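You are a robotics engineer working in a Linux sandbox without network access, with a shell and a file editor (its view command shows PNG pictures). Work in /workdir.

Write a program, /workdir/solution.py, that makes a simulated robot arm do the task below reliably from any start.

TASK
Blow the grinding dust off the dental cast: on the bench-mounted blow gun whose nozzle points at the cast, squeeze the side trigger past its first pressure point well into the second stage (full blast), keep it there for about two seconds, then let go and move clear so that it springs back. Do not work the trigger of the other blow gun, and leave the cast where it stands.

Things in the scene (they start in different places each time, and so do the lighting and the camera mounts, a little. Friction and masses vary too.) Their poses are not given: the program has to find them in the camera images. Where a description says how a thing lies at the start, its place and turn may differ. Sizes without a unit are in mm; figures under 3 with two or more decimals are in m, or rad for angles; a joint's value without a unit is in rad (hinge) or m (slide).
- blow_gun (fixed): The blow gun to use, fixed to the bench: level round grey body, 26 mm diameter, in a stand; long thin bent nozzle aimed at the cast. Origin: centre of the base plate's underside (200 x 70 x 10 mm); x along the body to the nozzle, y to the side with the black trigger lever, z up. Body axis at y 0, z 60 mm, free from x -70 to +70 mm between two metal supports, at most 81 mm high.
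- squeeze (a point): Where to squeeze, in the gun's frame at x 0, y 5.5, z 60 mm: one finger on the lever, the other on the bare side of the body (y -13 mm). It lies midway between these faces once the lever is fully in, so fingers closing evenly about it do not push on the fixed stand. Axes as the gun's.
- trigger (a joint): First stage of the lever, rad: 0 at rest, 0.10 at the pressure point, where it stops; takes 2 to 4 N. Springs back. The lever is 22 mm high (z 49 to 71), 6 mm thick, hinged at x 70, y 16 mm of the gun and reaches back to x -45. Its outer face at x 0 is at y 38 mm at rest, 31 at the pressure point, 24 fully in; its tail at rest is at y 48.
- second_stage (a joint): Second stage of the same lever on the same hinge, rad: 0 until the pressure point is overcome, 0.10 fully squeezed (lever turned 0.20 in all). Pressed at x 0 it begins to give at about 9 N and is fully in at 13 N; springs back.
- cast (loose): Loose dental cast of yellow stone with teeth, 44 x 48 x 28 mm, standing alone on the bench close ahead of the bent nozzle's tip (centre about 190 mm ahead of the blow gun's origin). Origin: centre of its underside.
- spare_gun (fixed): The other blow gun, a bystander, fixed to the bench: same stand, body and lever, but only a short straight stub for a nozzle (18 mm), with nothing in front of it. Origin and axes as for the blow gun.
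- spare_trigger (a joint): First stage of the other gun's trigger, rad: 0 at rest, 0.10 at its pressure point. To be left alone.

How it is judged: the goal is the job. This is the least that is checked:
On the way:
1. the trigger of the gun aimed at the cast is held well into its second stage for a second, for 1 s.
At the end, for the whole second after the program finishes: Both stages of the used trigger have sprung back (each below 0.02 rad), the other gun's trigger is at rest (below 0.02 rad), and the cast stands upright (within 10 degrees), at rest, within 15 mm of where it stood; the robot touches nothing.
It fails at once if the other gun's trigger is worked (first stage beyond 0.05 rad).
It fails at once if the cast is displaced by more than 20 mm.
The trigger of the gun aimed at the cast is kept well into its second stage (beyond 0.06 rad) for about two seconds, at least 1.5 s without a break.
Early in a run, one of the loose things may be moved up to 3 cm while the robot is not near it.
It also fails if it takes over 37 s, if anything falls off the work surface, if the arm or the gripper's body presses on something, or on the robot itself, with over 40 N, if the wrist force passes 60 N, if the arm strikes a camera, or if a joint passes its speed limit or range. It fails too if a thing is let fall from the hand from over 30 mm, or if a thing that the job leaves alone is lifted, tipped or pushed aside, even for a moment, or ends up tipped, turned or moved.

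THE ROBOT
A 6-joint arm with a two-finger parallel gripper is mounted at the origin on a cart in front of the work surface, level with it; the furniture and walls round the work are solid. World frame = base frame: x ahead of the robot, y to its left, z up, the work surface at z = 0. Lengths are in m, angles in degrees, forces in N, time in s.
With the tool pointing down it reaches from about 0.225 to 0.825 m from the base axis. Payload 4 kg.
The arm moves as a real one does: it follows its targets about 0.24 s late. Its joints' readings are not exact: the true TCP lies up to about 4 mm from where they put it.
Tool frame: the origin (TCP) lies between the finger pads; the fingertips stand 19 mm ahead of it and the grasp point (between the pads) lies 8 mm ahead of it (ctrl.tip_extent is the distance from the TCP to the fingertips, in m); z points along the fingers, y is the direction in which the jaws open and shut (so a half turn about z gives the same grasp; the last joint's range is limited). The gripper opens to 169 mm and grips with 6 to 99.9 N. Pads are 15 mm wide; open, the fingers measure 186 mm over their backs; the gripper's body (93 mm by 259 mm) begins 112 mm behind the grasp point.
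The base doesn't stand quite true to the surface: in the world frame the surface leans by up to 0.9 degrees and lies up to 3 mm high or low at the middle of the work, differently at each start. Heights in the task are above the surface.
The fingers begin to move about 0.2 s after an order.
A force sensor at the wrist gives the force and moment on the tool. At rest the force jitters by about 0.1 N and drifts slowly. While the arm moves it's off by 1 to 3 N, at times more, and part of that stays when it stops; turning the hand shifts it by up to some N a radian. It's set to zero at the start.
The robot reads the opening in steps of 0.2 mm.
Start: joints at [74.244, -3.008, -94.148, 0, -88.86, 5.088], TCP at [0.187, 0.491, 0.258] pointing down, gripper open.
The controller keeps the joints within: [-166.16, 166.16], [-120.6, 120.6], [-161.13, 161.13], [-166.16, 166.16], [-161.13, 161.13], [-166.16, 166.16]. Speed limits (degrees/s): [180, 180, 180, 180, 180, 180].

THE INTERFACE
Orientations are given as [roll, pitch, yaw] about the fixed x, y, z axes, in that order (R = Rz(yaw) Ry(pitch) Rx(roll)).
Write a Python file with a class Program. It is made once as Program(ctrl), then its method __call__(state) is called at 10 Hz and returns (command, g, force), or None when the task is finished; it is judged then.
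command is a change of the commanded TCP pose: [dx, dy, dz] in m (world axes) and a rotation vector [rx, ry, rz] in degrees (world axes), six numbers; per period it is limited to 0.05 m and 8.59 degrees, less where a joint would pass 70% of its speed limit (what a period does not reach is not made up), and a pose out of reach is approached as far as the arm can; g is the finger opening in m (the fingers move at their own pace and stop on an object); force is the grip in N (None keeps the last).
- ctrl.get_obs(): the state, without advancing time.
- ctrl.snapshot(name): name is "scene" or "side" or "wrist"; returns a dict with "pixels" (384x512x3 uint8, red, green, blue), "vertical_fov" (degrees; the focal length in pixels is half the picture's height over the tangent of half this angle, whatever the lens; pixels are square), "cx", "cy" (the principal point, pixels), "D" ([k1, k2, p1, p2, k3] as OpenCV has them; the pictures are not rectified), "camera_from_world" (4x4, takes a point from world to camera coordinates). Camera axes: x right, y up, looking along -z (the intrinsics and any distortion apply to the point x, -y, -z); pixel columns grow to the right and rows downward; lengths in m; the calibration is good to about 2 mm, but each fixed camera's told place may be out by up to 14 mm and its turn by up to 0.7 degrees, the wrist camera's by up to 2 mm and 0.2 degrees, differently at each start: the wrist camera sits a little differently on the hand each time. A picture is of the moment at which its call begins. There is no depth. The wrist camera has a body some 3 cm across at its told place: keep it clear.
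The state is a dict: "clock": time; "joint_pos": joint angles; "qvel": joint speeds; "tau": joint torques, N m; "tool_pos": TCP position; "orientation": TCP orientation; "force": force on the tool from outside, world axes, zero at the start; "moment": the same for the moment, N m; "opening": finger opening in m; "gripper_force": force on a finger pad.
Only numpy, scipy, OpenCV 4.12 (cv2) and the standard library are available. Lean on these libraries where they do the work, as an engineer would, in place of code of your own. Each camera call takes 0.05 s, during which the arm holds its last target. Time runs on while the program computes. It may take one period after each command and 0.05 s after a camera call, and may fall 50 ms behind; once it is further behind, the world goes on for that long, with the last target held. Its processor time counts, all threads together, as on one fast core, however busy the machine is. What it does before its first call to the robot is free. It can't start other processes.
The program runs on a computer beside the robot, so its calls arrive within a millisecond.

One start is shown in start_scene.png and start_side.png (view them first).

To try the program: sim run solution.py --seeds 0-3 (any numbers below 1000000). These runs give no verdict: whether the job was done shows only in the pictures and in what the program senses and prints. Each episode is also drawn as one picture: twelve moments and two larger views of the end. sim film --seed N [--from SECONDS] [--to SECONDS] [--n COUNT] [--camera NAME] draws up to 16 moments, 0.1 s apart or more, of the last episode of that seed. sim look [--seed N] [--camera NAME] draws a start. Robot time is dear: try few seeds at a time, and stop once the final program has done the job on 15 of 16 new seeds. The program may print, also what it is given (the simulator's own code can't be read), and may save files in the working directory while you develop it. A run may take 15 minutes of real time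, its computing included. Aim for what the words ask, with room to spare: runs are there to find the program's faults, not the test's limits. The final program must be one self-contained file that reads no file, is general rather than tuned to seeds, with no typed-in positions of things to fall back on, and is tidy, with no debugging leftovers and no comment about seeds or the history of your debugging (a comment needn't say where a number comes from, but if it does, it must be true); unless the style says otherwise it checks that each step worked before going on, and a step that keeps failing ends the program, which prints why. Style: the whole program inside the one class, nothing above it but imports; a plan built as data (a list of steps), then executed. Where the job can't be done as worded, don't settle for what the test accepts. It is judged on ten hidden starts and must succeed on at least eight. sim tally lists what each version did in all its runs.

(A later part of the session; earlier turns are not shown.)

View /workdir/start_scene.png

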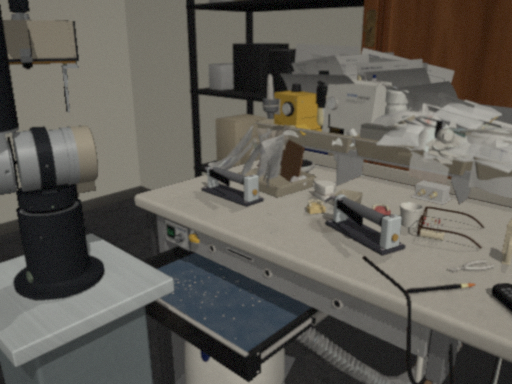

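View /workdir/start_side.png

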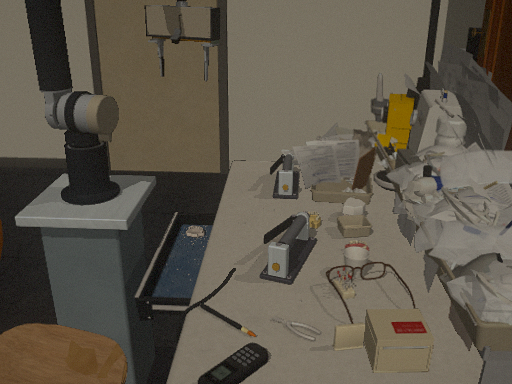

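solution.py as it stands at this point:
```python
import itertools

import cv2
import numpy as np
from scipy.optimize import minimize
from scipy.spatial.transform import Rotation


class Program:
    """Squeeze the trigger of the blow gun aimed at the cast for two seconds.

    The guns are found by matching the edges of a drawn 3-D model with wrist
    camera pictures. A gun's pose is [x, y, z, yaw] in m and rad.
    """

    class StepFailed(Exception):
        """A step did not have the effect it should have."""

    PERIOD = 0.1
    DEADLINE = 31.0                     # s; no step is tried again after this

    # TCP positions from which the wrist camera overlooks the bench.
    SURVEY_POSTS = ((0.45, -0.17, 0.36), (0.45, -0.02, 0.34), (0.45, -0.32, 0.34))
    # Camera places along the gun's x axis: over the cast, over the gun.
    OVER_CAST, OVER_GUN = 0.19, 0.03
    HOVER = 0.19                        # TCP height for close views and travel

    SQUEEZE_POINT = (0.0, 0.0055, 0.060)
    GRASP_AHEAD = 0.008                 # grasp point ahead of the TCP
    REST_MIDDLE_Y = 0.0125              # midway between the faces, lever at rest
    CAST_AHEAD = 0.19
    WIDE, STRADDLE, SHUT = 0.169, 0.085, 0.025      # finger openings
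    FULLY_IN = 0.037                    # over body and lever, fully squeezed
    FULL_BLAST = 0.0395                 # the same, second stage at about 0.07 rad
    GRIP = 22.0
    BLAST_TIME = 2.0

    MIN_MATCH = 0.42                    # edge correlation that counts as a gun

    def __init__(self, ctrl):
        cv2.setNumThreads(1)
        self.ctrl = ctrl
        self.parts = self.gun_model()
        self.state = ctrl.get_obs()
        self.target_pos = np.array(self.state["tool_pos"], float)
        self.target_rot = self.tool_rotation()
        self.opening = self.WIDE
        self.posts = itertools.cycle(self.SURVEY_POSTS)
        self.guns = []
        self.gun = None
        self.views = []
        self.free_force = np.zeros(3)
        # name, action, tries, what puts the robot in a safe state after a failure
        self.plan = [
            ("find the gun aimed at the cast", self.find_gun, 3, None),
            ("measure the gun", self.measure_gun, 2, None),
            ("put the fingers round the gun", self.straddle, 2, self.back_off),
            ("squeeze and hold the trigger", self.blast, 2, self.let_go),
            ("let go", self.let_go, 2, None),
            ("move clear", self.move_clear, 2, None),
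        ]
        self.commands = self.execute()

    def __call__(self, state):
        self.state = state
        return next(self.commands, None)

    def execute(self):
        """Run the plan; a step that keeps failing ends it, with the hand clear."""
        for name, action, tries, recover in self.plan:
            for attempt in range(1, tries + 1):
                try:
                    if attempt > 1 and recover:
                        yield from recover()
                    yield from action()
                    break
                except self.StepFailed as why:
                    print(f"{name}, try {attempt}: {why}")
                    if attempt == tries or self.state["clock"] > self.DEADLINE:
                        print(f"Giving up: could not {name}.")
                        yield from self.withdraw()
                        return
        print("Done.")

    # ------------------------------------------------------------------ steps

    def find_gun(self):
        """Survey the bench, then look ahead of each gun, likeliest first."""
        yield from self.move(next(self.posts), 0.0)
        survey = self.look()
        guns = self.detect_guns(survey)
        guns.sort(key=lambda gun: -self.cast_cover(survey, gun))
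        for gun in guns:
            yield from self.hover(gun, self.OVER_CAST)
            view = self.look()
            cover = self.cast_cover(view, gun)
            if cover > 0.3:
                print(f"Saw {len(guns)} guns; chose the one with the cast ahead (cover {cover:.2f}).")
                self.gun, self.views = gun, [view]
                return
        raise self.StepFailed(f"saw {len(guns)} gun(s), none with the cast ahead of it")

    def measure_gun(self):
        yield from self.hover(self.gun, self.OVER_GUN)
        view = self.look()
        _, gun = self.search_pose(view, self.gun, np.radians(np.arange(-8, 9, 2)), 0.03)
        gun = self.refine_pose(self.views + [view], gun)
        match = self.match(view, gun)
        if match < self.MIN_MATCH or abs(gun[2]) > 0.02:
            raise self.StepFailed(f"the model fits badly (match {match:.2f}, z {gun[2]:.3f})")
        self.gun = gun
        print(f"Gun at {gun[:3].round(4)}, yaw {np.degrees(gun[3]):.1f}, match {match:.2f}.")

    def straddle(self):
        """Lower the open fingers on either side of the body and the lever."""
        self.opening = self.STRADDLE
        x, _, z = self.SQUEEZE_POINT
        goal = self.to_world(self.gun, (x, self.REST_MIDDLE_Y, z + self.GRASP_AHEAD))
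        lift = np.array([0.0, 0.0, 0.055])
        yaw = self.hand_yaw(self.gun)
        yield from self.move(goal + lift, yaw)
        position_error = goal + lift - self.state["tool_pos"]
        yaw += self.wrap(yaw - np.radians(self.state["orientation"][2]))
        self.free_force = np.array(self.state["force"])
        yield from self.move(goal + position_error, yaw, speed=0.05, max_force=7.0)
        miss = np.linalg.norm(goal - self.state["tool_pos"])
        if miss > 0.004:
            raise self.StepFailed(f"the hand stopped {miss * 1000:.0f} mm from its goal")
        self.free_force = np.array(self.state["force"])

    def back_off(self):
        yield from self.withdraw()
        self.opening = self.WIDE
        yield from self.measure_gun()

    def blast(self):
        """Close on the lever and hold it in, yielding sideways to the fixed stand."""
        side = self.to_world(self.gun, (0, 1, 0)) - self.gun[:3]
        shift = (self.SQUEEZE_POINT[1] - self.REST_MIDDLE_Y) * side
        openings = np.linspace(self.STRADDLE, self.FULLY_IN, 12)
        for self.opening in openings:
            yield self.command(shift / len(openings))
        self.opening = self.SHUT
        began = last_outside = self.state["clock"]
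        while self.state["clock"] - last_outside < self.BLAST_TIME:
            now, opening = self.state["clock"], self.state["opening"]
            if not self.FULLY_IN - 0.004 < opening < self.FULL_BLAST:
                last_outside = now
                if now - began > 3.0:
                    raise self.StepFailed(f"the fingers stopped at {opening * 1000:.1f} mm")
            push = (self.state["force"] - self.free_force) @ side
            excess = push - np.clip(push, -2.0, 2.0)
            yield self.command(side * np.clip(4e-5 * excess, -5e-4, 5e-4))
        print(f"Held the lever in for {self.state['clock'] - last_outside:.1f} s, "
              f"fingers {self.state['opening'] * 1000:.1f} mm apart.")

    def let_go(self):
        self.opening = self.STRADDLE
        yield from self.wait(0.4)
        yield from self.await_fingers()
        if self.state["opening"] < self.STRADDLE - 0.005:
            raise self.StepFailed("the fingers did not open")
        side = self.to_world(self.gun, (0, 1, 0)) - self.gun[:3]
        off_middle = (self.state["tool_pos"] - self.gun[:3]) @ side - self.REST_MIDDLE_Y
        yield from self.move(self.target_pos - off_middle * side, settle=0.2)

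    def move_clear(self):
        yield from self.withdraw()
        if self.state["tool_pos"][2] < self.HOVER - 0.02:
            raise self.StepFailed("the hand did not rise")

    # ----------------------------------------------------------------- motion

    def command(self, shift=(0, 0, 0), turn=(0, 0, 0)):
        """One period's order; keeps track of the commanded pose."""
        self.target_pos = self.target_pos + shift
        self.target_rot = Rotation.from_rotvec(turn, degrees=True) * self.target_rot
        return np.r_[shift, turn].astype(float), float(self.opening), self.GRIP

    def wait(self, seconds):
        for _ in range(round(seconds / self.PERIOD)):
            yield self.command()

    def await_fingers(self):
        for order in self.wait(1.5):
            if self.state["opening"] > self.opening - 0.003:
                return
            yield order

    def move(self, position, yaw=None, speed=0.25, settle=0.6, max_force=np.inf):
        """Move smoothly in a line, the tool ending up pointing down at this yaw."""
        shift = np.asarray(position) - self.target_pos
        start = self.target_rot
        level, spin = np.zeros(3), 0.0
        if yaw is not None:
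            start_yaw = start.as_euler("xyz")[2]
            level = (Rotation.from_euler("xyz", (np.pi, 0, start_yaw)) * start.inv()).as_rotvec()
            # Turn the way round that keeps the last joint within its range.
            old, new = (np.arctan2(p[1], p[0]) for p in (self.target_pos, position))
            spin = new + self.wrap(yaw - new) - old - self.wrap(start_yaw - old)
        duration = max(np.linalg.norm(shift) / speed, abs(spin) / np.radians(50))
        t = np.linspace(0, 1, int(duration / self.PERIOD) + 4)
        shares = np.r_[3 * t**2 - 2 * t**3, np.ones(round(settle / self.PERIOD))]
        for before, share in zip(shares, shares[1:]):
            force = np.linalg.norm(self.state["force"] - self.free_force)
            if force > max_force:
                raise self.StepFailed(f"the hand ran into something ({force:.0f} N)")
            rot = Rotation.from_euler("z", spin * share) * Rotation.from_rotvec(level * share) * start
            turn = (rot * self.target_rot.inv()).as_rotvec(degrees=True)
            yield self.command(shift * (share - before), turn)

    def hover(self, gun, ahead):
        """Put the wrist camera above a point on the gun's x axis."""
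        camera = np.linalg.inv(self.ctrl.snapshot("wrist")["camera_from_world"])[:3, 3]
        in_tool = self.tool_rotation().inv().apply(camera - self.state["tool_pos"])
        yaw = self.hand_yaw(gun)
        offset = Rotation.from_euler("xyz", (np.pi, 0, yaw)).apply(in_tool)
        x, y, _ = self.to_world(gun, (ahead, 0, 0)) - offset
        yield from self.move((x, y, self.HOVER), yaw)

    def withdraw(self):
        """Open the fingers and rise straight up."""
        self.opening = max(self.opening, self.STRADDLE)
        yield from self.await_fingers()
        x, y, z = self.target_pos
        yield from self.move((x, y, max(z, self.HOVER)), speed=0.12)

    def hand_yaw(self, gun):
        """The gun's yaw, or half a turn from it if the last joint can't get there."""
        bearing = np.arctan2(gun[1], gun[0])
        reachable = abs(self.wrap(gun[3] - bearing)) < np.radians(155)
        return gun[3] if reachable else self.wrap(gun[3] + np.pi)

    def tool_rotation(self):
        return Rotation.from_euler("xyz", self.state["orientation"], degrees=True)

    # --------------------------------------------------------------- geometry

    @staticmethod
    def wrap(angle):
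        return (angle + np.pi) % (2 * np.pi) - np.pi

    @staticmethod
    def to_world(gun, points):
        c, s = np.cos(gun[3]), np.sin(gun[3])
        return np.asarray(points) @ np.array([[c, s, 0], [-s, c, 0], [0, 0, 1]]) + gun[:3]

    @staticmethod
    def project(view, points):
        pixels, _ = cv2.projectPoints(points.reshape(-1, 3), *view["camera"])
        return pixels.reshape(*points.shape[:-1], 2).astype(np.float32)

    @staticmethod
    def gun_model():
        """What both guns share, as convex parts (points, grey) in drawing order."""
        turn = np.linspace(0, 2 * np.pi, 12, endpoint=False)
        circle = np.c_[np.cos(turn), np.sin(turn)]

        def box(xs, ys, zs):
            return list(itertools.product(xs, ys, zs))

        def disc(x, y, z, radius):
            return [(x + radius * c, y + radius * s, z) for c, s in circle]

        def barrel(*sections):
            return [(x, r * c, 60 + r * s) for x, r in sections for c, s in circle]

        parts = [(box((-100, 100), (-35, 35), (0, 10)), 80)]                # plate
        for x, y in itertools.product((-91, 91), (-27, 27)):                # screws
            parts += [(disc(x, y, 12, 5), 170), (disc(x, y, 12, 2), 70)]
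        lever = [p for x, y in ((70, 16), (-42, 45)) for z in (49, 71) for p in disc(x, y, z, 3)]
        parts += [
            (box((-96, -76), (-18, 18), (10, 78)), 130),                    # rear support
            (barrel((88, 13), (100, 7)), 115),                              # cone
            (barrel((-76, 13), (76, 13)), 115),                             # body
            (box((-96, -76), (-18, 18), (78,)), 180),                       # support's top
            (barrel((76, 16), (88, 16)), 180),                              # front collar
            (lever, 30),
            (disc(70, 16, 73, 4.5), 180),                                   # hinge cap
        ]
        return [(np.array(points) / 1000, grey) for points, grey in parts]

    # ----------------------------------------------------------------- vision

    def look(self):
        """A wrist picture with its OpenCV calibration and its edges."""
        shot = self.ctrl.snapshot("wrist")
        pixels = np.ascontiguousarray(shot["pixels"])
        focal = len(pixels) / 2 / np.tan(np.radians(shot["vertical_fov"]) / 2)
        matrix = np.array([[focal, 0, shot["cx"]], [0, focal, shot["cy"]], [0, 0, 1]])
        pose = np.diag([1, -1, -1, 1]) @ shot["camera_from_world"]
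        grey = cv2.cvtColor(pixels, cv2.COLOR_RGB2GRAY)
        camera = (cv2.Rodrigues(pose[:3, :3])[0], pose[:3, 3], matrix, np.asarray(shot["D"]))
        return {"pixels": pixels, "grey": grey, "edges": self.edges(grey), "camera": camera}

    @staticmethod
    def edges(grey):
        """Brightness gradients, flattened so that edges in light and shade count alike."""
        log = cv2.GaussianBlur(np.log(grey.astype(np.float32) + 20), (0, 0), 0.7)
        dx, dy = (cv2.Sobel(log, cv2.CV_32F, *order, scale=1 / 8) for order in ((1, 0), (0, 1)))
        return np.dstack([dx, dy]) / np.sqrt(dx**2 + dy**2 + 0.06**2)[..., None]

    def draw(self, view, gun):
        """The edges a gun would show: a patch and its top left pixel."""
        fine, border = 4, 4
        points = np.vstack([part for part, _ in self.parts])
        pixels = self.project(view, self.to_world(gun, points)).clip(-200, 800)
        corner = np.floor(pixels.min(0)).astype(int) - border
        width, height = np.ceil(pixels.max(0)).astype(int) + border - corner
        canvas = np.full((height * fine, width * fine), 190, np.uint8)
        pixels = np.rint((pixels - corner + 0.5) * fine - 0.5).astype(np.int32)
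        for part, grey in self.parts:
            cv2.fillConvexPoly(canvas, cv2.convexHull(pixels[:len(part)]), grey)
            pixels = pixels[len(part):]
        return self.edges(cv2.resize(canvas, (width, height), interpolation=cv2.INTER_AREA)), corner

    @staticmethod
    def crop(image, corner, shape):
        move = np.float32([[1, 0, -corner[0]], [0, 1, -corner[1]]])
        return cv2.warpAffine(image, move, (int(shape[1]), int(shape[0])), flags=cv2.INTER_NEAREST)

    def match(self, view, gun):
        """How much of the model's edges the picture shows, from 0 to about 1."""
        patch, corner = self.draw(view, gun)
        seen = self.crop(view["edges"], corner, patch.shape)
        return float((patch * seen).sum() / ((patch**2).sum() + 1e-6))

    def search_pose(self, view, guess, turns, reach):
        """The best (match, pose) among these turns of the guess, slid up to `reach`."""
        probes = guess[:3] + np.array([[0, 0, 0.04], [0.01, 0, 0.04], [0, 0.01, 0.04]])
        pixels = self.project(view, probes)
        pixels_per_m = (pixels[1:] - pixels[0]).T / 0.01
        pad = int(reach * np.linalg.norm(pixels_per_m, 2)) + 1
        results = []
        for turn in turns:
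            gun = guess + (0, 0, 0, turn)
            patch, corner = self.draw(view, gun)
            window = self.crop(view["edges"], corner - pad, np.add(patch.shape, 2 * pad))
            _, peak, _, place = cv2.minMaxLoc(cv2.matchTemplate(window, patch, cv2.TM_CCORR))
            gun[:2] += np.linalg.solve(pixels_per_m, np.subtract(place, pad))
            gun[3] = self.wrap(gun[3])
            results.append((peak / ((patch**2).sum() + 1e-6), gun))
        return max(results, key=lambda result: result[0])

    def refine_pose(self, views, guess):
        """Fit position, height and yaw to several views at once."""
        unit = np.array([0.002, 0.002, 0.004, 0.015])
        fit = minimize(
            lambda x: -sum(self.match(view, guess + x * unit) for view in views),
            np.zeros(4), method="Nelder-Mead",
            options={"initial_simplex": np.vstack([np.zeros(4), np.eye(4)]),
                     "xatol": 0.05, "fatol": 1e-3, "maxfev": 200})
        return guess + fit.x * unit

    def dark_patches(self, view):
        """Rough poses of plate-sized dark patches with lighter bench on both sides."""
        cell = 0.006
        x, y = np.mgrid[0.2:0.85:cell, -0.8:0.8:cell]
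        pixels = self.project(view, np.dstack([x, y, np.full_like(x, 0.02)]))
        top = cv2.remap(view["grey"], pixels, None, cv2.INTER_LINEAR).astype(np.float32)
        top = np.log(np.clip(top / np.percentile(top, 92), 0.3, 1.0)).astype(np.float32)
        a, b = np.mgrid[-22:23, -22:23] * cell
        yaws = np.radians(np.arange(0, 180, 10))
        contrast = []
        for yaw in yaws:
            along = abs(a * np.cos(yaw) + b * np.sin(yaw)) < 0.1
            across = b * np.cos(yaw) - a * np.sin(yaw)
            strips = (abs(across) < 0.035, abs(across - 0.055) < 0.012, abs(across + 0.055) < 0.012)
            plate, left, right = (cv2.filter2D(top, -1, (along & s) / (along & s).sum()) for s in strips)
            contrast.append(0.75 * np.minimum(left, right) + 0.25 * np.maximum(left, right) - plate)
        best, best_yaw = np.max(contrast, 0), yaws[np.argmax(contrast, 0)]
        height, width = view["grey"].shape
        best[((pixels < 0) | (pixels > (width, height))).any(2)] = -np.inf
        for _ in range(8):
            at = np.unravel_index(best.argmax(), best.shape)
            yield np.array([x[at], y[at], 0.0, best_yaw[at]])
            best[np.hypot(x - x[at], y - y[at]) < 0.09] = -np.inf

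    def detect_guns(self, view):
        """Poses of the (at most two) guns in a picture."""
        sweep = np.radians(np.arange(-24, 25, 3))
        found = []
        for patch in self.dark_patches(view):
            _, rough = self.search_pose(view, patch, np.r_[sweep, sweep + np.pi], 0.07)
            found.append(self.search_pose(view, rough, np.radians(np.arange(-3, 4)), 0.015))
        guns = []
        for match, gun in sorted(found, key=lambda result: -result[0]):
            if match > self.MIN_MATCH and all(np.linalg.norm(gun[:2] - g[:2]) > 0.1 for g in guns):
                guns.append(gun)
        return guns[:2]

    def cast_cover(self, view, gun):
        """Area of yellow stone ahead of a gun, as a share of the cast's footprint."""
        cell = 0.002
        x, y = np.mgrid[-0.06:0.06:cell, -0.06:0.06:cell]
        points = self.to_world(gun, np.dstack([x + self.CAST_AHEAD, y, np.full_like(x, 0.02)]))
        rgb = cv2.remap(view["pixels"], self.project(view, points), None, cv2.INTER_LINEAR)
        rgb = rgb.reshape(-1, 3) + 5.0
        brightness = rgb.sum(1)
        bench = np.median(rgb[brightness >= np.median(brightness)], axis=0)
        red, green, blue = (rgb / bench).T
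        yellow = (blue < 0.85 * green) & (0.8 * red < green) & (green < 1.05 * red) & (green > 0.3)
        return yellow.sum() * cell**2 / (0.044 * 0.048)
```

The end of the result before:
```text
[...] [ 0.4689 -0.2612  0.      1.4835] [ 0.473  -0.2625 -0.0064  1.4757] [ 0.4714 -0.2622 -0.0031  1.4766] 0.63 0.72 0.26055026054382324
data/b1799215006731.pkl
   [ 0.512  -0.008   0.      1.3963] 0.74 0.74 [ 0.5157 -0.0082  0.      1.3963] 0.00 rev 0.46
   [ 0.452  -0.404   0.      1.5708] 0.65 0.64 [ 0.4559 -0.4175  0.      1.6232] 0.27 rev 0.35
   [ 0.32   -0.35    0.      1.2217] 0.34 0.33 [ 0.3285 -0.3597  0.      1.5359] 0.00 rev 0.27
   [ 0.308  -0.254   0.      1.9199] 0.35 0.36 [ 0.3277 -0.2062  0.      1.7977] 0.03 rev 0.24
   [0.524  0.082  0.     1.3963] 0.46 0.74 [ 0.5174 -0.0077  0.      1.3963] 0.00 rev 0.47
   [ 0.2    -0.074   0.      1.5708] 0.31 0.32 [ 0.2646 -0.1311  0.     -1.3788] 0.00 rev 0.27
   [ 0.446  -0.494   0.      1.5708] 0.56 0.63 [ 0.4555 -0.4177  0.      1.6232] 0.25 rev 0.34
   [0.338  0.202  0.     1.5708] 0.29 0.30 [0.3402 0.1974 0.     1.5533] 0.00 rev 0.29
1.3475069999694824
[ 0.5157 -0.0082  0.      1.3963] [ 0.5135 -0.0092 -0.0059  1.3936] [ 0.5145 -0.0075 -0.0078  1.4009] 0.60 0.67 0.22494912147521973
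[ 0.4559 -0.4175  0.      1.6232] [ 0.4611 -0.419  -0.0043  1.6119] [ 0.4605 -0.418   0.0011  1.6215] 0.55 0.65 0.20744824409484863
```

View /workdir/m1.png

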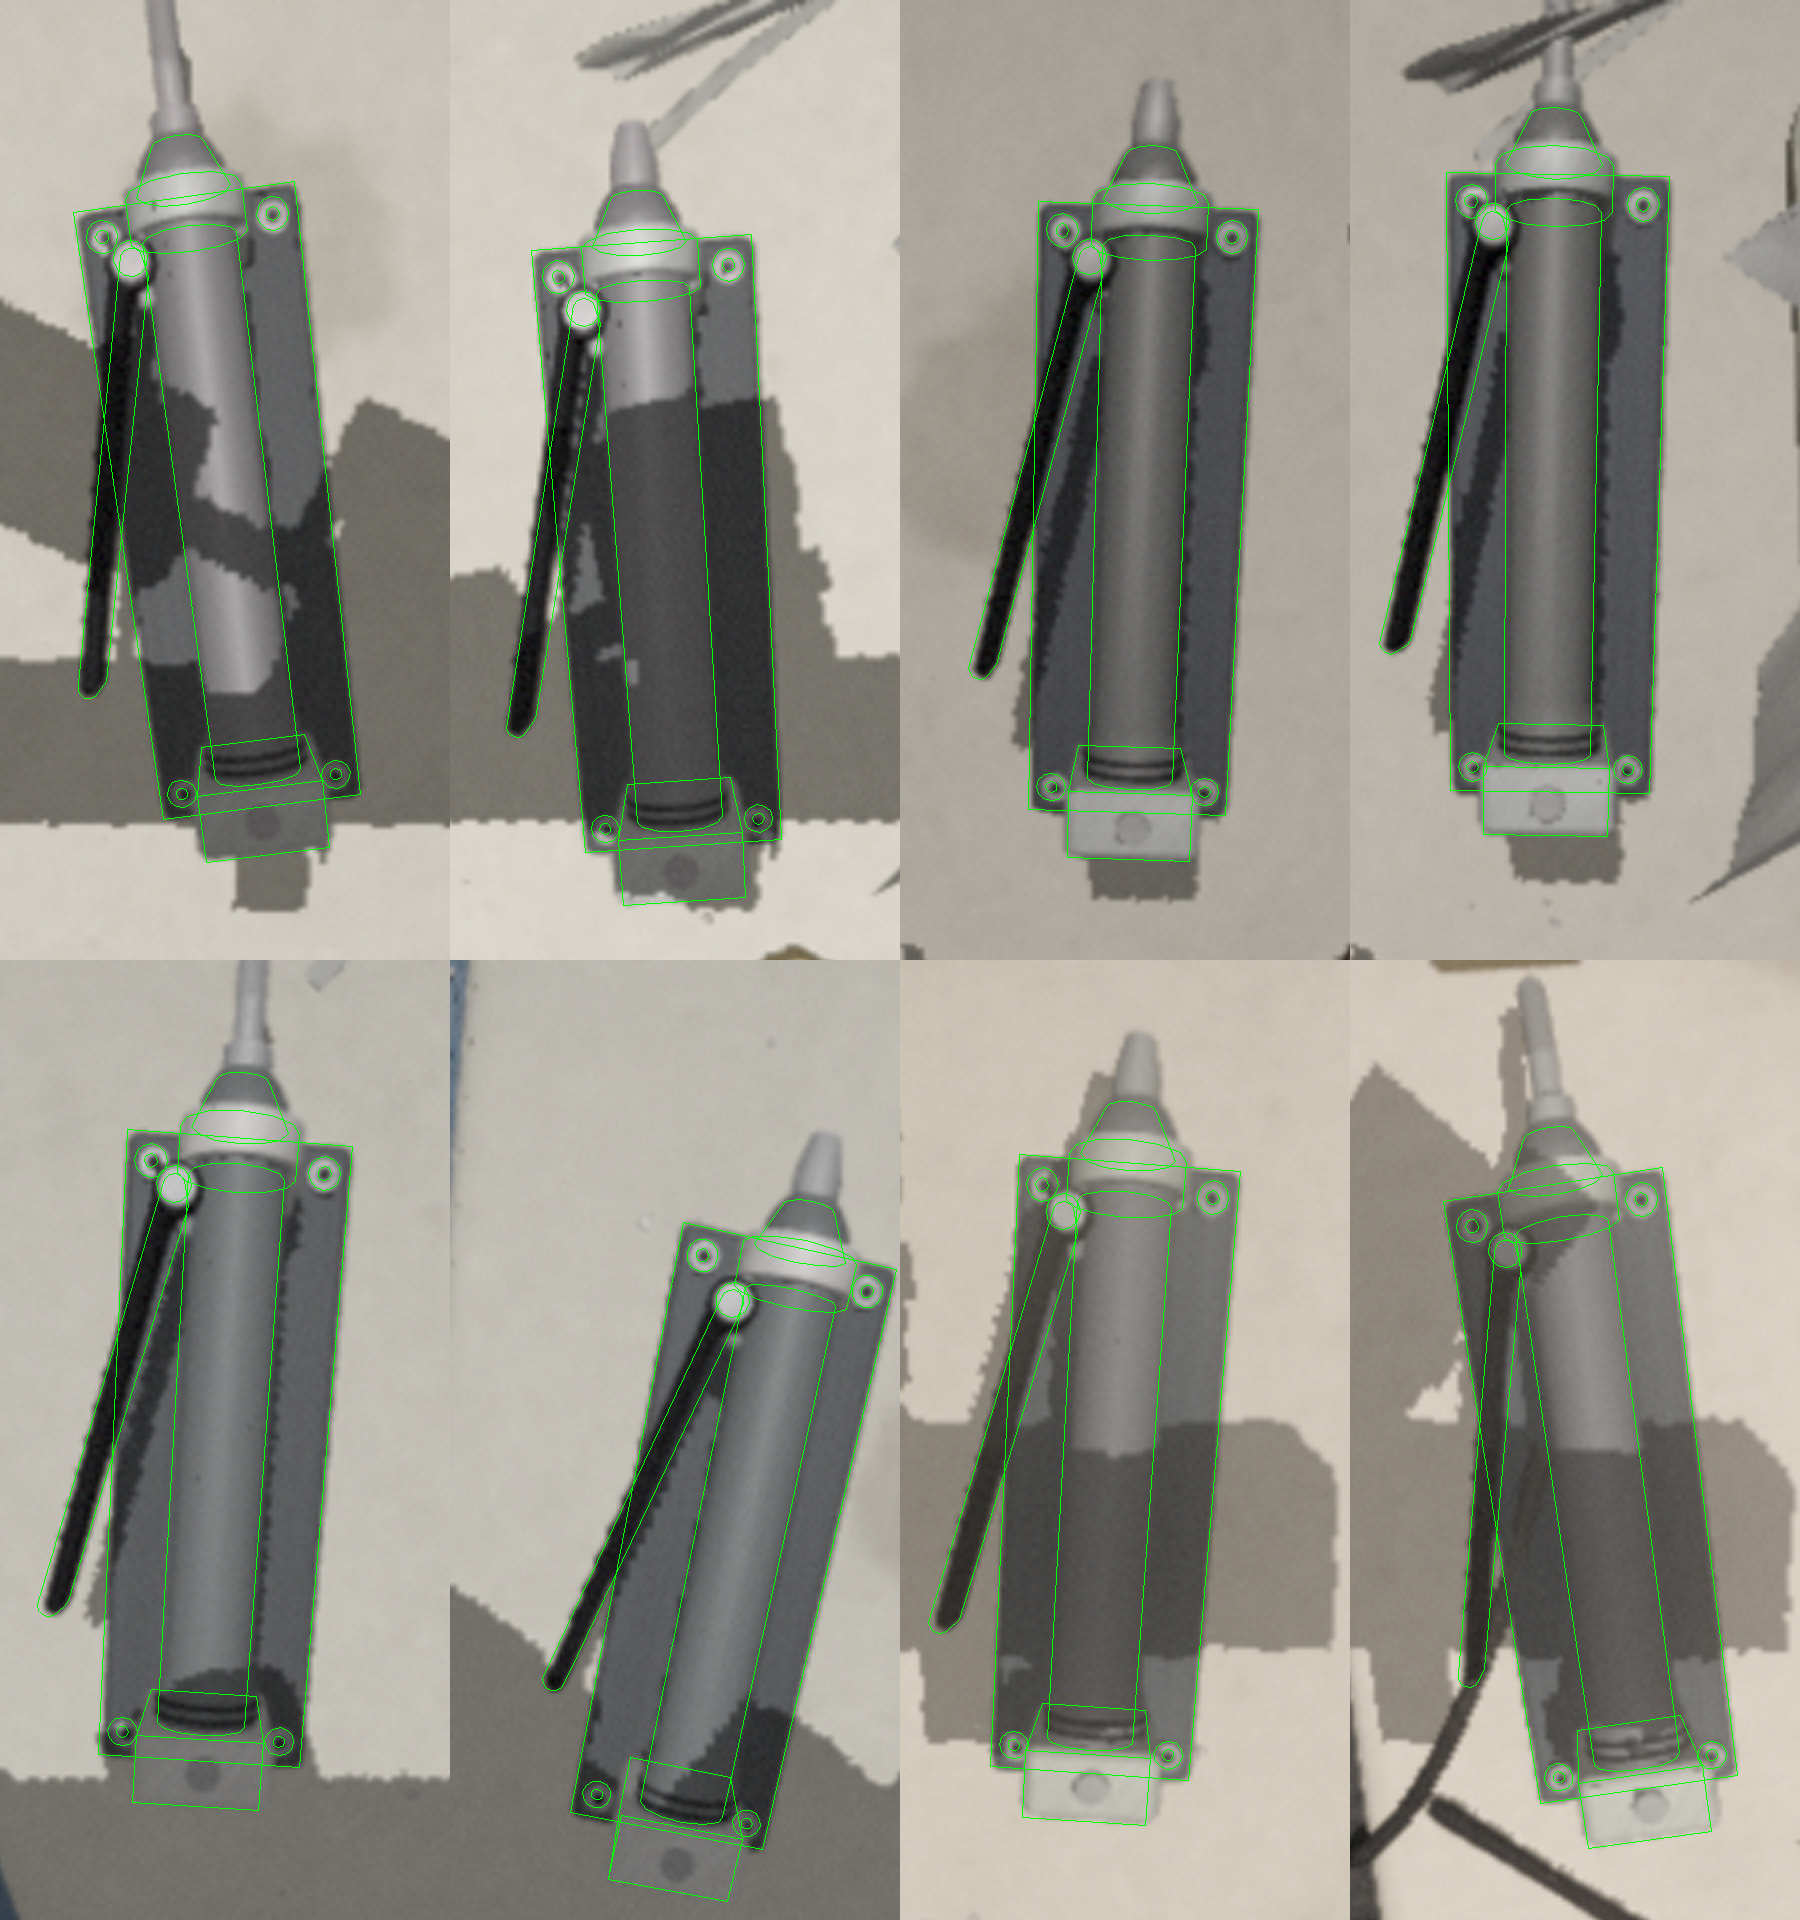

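```bash
cd /workdir; sed -i 's/OVER_CAST, OVER_GUN = 0.19, 0.03/OVER_NOZZLE, OVER_GUN = 0.12, 0.0/; s/self.OVER_CAST/self.OVER_NOZZLE/; s/over the cast, over the gun/over the nozzle, over the middle/; s/MIN_MATCH = 0.42/MIN_MATCH = 0.47/' solution.py
cat > tail.py <<'E'

import pickle,time
Base=Program
class Program(Base):
    def __init__(s,c):
        s.shots=[];s.log=[];super().__init__(c)
    def look(s):
        v=super().look(); s.shots.append(v); return v
    def __call__(s,st):
        r=super().__call__(st); s.log.append((st,s.target_pos.copy(),s.opening))
        if r is None:
            n='data/r%d.pkl'%(time.time()*1000); print(n)
            pickle.dump((s.shots,s.log,s.gun),open(n,'wb'))
        return r
E
cat > lg.py <<'E'
import sys,pickle,numpy as np
np.set_printoptions(precision=1,suppress=True,floatmode='fixed')
v,l,g=pickle.load(open(sys.argv[1],'rb'));c,s=np.cos(g[3]),np.sin(g[3]);R=np.array([[c,s,0],[-s,c,0],[0,0,1]])
for st,t,o in l:
    if st['tool_pos'][2]<.1: print('%.1f'%st['clock'],R@(st['tool_pos']-g[:3])*1e3,'ty %.1f'%(R@(t-g[:3])*1e3)[1],R@st['force'],'%.1f %.1f gf %.1f'%(o*1e3,st['opening']*1e3,st['gripper_force']))
E
cat solution.py tail.py > dev.py; sim run dev.py --seeds 1-2; for f in data/r*.pkl; do python3 lg.py $f; echo; done
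```

```text
seed 1: ran (19.42 s, 0.68 s of it while the program computed)
  peaks (forces smoothed over 0.04 s; joint_speed as a share of its limit): {'wrist_N': 10.4, 'joint_speed': 0.44}
  printed:
    Saw 2 guns; chose the one with the cast ahead (cover 0.49).
    Gun at [ 0.4604 -0.4193 -0.0042], yaw 92.5, match 0.59.
    Held the lever in for 2.0 s, fingers 35.8 mm apart.
    Done.
    data/r1799215659345.pkl
seed 2: ran (19.14 s, 0.69 s of it while the program computed)
  peaks (forces smoothed over 0.04 s; joint_speed as a share of its limit): {'wrist_N': 14.27, 'joint_speed': 0.3}
  printed:
    Saw 2 guns; chose the one with the cast ahead (cover 0.64).
    Gun at [ 0.5505  0.0657 -0.0045], yaw 77.0, match 0.67.
    Held the lever in for 2.0 s, fingers 35.6 mm apart.
    Done.
    data/r1799215658535.pkl
seed 1 drawn, picture: /workdir/pics/film_9_1.png
seed 2 drawn, picture: /workdir/pics/film_9_2.png
2 run
10.4 [  0.1  11.8 103.7] ty 13.6 [-0.0 -0.0  0.1] 85.0 84.9 gf 0.0
10.5 [ 0.2 11.9 97.9] ty 13.8 [ 0.2 -0.0 -0.2] 85.0 84.9 gf 0.0
10.6 [ 0.2 12.1 91.9] ty 13.9 [ 0.2 -0.3 -0.4] 85.0 84.9 gf 0.0
10.7 [ 0.2 12.2 86.2] ty 14.0 [ 0.2 -0.3 -0.1] 85.0 84.9 gf 0.0
10.8 [ 0.2 12.4 80.9] ty 14.0 [-0.4  0.0 -0.1] 85.0 84.9 gf 0.0
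10.9 [ 0.2 12.5 76.4] ty 14.1 [-0.2 -0.0 -0.0] 85.0 84.9 gf 0.0
11.0 [ 0.2 12.6 72.7] ty 14.1 [ 0.0 -0.1  0.0] 85.0 84.9 gf 0.0
11.1 [ 0.2 12.7 70.3] ty 14.1 [ 0.1  0.0 -0.2] 85.0 84.9 gf 0.0
11.2 [ 0.2 12.7 68.9] ty 14.1 [-0.1 -0.0  0.1] 85.0 84.9 gf 0.0
11.3 [ 0.2 12.7 68.3] ty 14.1 [ 0.0  0.0 -0.0] 85.0 84.9 gf 0.0
11.4 [ 0.3 12.7 68.0] ty 14.1 [-0.1 -0.1  0.1] 85.0 84.9 gf 0.0
11.5 [ 0.2 12.7 67.8] ty 14.1 [-0.0 -0.1  0.2] 85.0 84.9 gf 0.0
11.6 [ 0.2 12.7 67.7] ty 13.5 [0.1 0.0 0.1] 85.0 84.9 gf 0.0
11.7 [ 0.2 12.7 67.7] ty 12.9 [0.0 0.0 0.2] 80.6 84.9 gf 0.0
11.8 [ 0.2 12.8 67.4] ty 12.3 [-0.1 -0.1  0.2] 76.3 84.9 gf 0.0
11.9 [ 0.1 12.9 67.0] ty 11.7 [-0.1 -0.2  0.3] 71.9 84.9 gf 0.0
12.0 [ 0.1 13.1 66.3] ty 11.2 [-0.0 -0.1  0.1] 67.5 81.3 gf 0.0
12.1 [ 0.0 13.1 66.2] ty 10.6 [ 0.1 -0.0 -0.2] 63.2 77.0 gf 0.0
12.2 [ 0.1 12.3 66.6] ty 10.0 [-0.1 -0.3 -0.1] 58.8 72.7 gf 0.0
12.3 [ 0.2 11.1 67.1] ty 9.4 [ 0.0 -0.2  0.1] 54.5 68.2 gf 0.0
12.4 [ 0.2 10.0 67.3] ty 8.8 [-0.0 -0.2  0.0] 50.1 63.8 gf 0.0
12.5 [-0.0  9.9 67.4] ty 8.2 [-0.2  1.9  0.5] 45.7 59.5 gf 1.0
12.6 [-0.5  9.5 67.0] ty 7.7 [-2.3  3.5  1.1] 41.4 55.2 gf 1.4
12.7 [-1.2  8.6 67.1] ty 7.1 [-1.3  3.4  0.9] 37.0 50.9 gf 1.8
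12.8 [-1.9  8.3 66.9] ty 7.3 [-2.6  7.4  1.4] 25.0 46.5 gf 3.4
12.9 [-2.0  8.2 66.8] ty 7.4 [-1.8  4.0 -0.2] 25.0 42.2 gf 7.3
13.0 [-1.9  6.2 66.8] ty 7.4 [-3.4 -1.0 -5.2] 25.0 37.9 gf 12.1
13.1 [-2.0  5.2 66.7] ty 7.3 [-3.4 -2.4 -7.7] 25.0 35.6 gf 21.9
13.2 [-1.9  5.2 66.7] ty 7.3 [-3.6 -2.4 -8.8] 25.0 35.6 gf 21.9
13.3 [-1.9  5.2 66.8] ty 7.3 [-3.7 -2.6 -9.7] 25.0 35.6 gf 21.9
13.4 [-1.9  5.2 66.8] ty 7.3 [ -3.9  -2.7 -11.0] 25.0 35.6 gf 21.9
13.5 [-1.9  5.2 66.8] ty 7.2 [ -4.1  -2.8 -12.2] 25.0 35.6 gf 21.9
13.6 [-1.9  5.2 66.8] ty 7.2 [ -4.8  -3.3 -12.5] 25.0 35.6 gf 21.9
13.7 [-1.9  5.2 66.8] ty 7.1 [ -4.9  -3.2 -12.5] 25.0 35.6 gf 21.9
13.8 [-1.9  5.2 66.8] ty 7.1 [ -4.8  -3.2 -12.5] 25.0 35.6 gf 21.9
13.9 [-1.9  5.2 66.8] ty 7.0 [ -4.9  -3.3 -13.1] 25.0 35.6 gf 21.9
14.0 [-1.9  5.2 66.8] ty 7.0 [ -4.8  -3.3 -12.9] 25.0 35.6 gf 21.9
14.1 [-1.9  5.2 66.8] ty 6.9 [ -4.8  -3.3 -12.8] 25.0 35.6 gf 21.9
14.2 [-1.9  5.2 66.8] ty 6.9 [ -4.9  -3.1 -12.8] 25.0 35.6 gf 21.9
14.3 [-1.9  5.2 66.8] ty 6.8 [ -4.9  -3.2 -12.9] 25.0 35.6 gf 21.9
14.4 [-1.9  5.2 66.8] ty 6.8 [ -5.0  -3.1 -12.7] 25.0 35.6 gf 21.9
14.5 [-1.9  5.2 66.8] ty 6.7 [ -5.1  -2.8 -12.6] 25.0 35.6 gf 21.9
14.6 [-1.9  5.2 66.8] ty 6.7 [ -5.0  -2.8 -12.5] 25.0 35.6 gf 21.9
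14.7 [-1.9  5.2 66.8] ty 6.7 [ -5.1  -2.7 -12.4] 25.0 35.6 gf 21.9
14.8 [-1.9  5.2 66.8] ty 6.7 [ -5.2  -2.7 -12.4] 25.0 35.6 gf 21.9
14.9 [-1.9  5.2 66.8] ty 6.7 [ -5.2  -2.6 -12.3] 85.0 35.6 gf 21.9
15.0 [-1.9  5.2 66.8] ty 6.7 [ -5.2  -2.5 -12.2] 85.0 35.6 gf 21.9
15.1 [-1.9  5.2 66.8] ty 6.7 [ -5.2  -2.6 -12.2] 85.0 35.6 gf 21.9
15.2 [ 0.1  8.3 67.0] ty 6.7 [-1.4  3.1 -1.0] 85.0 51.4 gf 1.4
15.3 [ 2.9  5.7 68.3] ty 6.7 [ 0.1 -0.0  0.8] 85.0 75.3 gf 0.0
15.4 [ 4.2  4.4 68.5] ty 8.8 [-0.3 -0.4  0.3] 85.0 83.7 gf 0.0
15.5 [ 3.6  5.2 68.6] ty 12.7 [-0.1  0.0 -0.2] 85.0 84.8 gf 0.0
15.6 [ 3.3  4.9 69.2] ty 14.8 [-0.0 -0.2  0.5] 85.0 84.9 gf 0.0
15.7 [ 2.5  6.0 69.1] ty 14.8 [ 0.2 -0.2  0.3] 85.0 84.9 gf 0.0
15.8 [ 1.1  9.0 68.5] ty 14.8 [ 0.1 -0.1  0.1] 85.0 84.9 gf 0.0
15.9 [ 0.1 11.7 68.1] ty 14.8 [ 0.4 -0.3  0.1] 85.0 84.9 gf 0.0
16.0 [-0.1 12.7 68.0] ty 14.8 [-0.1  0.1 -0.0] 85.0 84.9 gf 0.0
16.1 [ 0.1 12.7 68.7] ty 14.8 [ 0.1  0.1 -0.1] 85.0 84.9 gf 0.0
16.2 [ 0.1 13.0 70.4] ty 14.8 [ 0.3 -1.3 -0.5] 85.0 84.9 gf 0.0
16.3 [-0.9 15.6 75.2] ty 14.8 [-1.0  1.8  0.6] 85.0 84.9 gf 0.0
16.4 [-0.5 14.9 84.1] ty 14.8 [ 0.2 -0.0 -0.8] 85.0 84.9 gf 0.0
16.5 [-0.0 14.1 95.4] ty 14.8 [-0.7 -0.0 -0.4] 85.0 84.9 gf 0.0

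10.7 [  0.7  10.6 103.4] ty 13.5 [ 0.4 -0.2 -0.1] 85.0 84.9 gf 0.0
10.8 [ 0.8 10.8 97.4] ty 13.7 [ 1.1 -0.1  0.3] 85.0 84.9 gf 0.0
10.9 [ 0.9 11.0 91.5] ty 13.8 [ 0.5 -0.7  0.2] 85.0 84.9 gf 0.0
11.0 [ 1.0 11.1 85.8] ty 13.9 [ 0.3 -0.0  0.2] 85.0 84.9 gf 0.0
11.1 [ 1.2 11.2 80.6] ty 13.9 [ 0.6 -0.5 -0.2] 85.0 84.9 gf 0.0
11.2 [ 1.2 11.3 76.2] ty 13.9 [ 0.8 -0.4  0.0] 85.0 84.9 gf 0.0
11.3 [ 1.3 11.4 72.6] ty 13.9 [ 0.8 -0.4 -0.1] 85.0 84.9 gf 0.0
11.4 [ 1.4 11.5 70.2] ty 13.9 [ 0.5 -0.6 -0.3] 85.0 84.9 gf 0.0
11.5 [ 1.4 11.5 68.9] ty 13.9 [ 0.3 -0.5 -0.1] 85.0 84.9 gf 0.0
11.6 [ 1.4 11.4 68.3] ty 13.9 [ 0.4 -0.5  0.0] 85.0 84.9 gf 0.0
11.7 [ 1.4 11.4 68.0] ty 13.9 [ 0.3 -0.4  0.2] 85.0 84.9 gf 0.0
11.8 [ 1.4 11.4 67.8] ty 13.9 [ 0.4 -0.5  0.1] 85.0 84.9 gf 0.0
11.9 [ 1.4 11.4 67.8] ty 13.4 [ 0.4 -0.5  0.1] 85.0 84.9 gf 0.0
12.0 [ 1.5 11.4 67.7] ty 12.8 [ 0.3 -0.6  0.1] 80.6 84.9 gf 0.0
12.1 [ 1.5 11.4 67.5] ty 12.2 [ 0.4 -0.6  0.0] 76.3 84.9 gf 0.0
12.2 [ 1.6 11.5 67.1] ty 11.6 [ 0.5 -0.5  0.3] 71.9 84.9 gf 0.0
12.3 [ 1.7 11.6 66.6] ty 11.0 [ 0.4 -0.6  0.1] 67.5 81.3 gf 0.0
12.4 [ 1.7 11.6 66.1] ty 10.4 [ 0.4 -0.2  0.0] 63.2 77.0 gf 0.0
12.5 [ 1.4 10.8 66.4] ty 9.9 [ 0.4 -0.3  0.3] 58.8 72.7 gf 0.0
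12.6 [ 1.1  9.7 66.9] ty 9.3 [ 0.5 -0.4  0.3] 54.5 68.2 gf 0.0
12.7 [ 1.0  8.6 67.3] ty 8.7 [ 0.4 -0.2  0.3] 50.1 63.8 gf 0.0
12.8 [ 1.0  7.8 67.4] ty 8.1 [-0.1  1.3  0.2] 45.7 59.5 gf 1.0
12.9 [ 0.8  8.1 67.3] ty 7.5 [-1.0  2.5  0.1] 41.4 55.2 gf 1.3
13.0 [ 0.2  8.2 67.4] ty 6.9 [-0.8  3.1 -0.4] 37.0 50.9 gf 1.5
13.1 [-0.3  7.9 67.5] ty 7.0 [-1.1  2.4 -1.3] 25.0 46.5 gf 2.4
13.2 [-0.3  6.0 67.4] ty 7.0 [-2.2  1.3 -2.7] 25.0 42.2 gf 8.8
13.3 [-0.1  4.0 67.4] ty 7.0 [-5.0 -2.3 -6.4] 25.0 37.9 gf 12.6
13.4 [-0.2  2.9 67.4] ty 7.0 [-4.6 -1.9 -5.7] 25.0 35.8 gf 21.8
13.5 [-0.1  3.0 67.3] ty 7.0 [-4.1 -1.3 -5.2] 25.0 35.8 gf 21.8
13.6 [-0.1  3.0 67.3] ty 7.0 [-4.7 -2.1 -5.6] 25.0 35.8 gf 21.8
13.7 [-0.1  3.0 67.3] ty 7.0 [-4.7 -2.0 -5.7] 25.0 35.8 gf 21.8
13.8 [-0.1  3.0 67.3] ty 7.0 [-4.7 -1.9 -5.7] 25.0 35.8 gf 21.8
13.9 [-0.1  3.0 67.3] ty 7.0 [-4.7 -2.0 -5.7] 25.0 35.8 gf 21.8
14.0 [-0.1  3.0 67.3] ty 7.0 [-4.8 -2.1 -5.7] 25.0 35.8 gf 21.8
14.1 [-0.2  2.9 67.4] ty 7.0 [-4.7 -2.1 -5.6] 25.0 35.8 gf 21.8
14.2 [-0.1  3.0 67.4] ty 7.0 [-4.7 -2.0 -5.7] 25.0 35.8 gf 21.8
14.3 [-0.1  3.0 67.3] ty 7.0 [-4.7 -2.0 -5.6] 25.0 35.8 gf 21.8
14.4 [-0.2  3.0 67.3] ty 7.0 [-4.8 -2.1 -5.7] 25.0 35.8 gf 21.8
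14.5 [-0.2  3.0 67.4] ty 7.0 [-4.7 -1.9 -5.7] 25.0 35.8 gf 21.8
14.6 [-0.1  2.9 67.4] ty 7.0 [-4.8 -2.0 -5.7] 25.0 35.8 gf 21.8
14.7 [-0.1  3.0 67.3] ty 7.0 [-4.8 -2.0 -5.7] 25.0 35.8 gf 21.8
14.8 [-0.1  2.9 67.4] ty 7.0 [-4.9 -2.0 -5.6] 25.0 35.8 gf 21.8
14.9 [-0.2  2.9 67.4] ty 7.0 [-4.8 -2.0 -5.6] 25.0 35.8 gf 21.8
15.0 [-0.1  3.0 67.3] ty 7.0 [-4.8 -2.0 -5.7] 25.0 35.8 gf 21.8
15.1 [-0.1  3.0 67.3] ty 7.0 [-4.8 -2.0 -5.6] 25.0 35.8 gf 21.8
15.2 [-0.1  3.0 67.3] ty 7.0 [-4.7 -2.0 -5.6] 85.0 35.8 gf 21.8
15.3 [-0.1  3.0 67.3] ty 7.0 [-4.8 -2.0 -5.6] 85.0 35.8 gf 21.8
15.4 [-0.1  2.9 67.4] ty 7.0 [-4.8 -2.1 -5.6] 85.0 35.8 gf 21.8
15.5 [ 1.5  6.4 67.5] ty 7.0 [-2.1  1.2 -1.5] 85.0 51.4 gf 1.3
15.6 [ 4.3  3.8 67.3] ty 7.0 [ 0.5 -0.5  0.1] 85.0 75.3 gf 0.0
15.7 [ 4.9  3.2 67.3] ty 9.4 [ 0.3 -0.6 -0.1] 85.0 83.9 gf 0.0
15.8 [ 4.7  3.4 67.3] ty 13.8 [ 0.6 -0.4 -0.2] 85.0 84.9 gf 0.0
15.9 [ 3.9  4.0 67.5] ty 16.2 [ 0.6 -0.6 -0.3] 85.0 84.9 gf 0.0
16.0 [ 2.2  5.2 68.0] ty 16.2 [ 0.5 -0.5  0.1] 85.0 84.9 gf 0.0
16.1 [ 1.6  8.6 68.0] ty 16.2 [ 0.0 -0.2 -0.3] 85.0 84.9 gf 0.0
16.2 [ 2.1 11.8 67.8] ty 16.2 [ 0.6 -0.1 -0.1] 85.0 84.9 gf 0.0
16.3 [ 1.8 13.0 67.8] ty 16.2 [ 0.6 -0.5 -0.0] 85.0 84.9 gf 0.0
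16.4 [ 1.5 13.3 68.6] ty 16.2 [ 0.3 -0.7 -0.1] 85.0 84.9 gf 0.0
16.5 [ 1.5 13.8 70.4] ty 16.2 [ 0.2 -0.5 -0.6] 85.0 84.9 gf 0.0
16.6 [ 2.7 15.2 75.0] ty 16.2 [ 0.7 -0.2 -0.8] 85.0 84.9 gf 0.0
16.7 [ 2.2 14.8 83.8] ty 16.2 [ 1.0 -0.5 -0.7] 85.0 84.9 gf 0.0
16.8 [ 1.7 14.3 95.1] ty 16.2 [ 0.9 -0.5 -1.0] 85.0 84.9 gf 0.0
```

```bash
cd /workdir; sim film --seed 2 --from 11 --to 17 --n 4 --camera wrist;  sim film --seed 1 --from 11.8 --to 16 --n 4 --camera side
```

View /workdir/pics/film_9_2.png

```text
picture: /workdir/pics/part_0_2.png
picture: /workdir/pics/part_1_1.png
```

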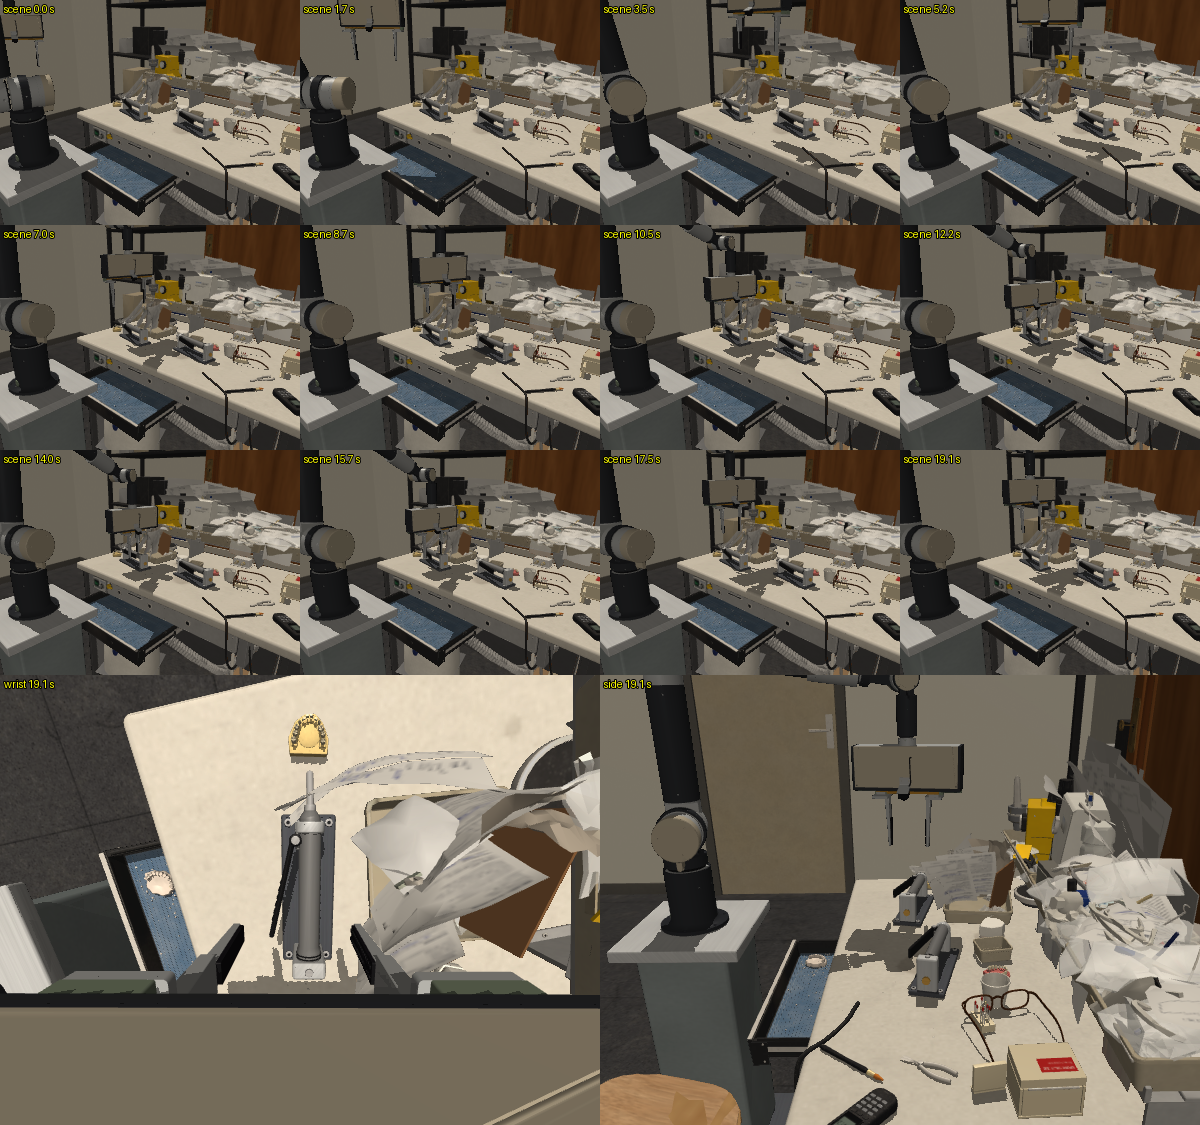

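View /workdir/pics/part_0_2.png

View /workdir/pics/part_1_1.png

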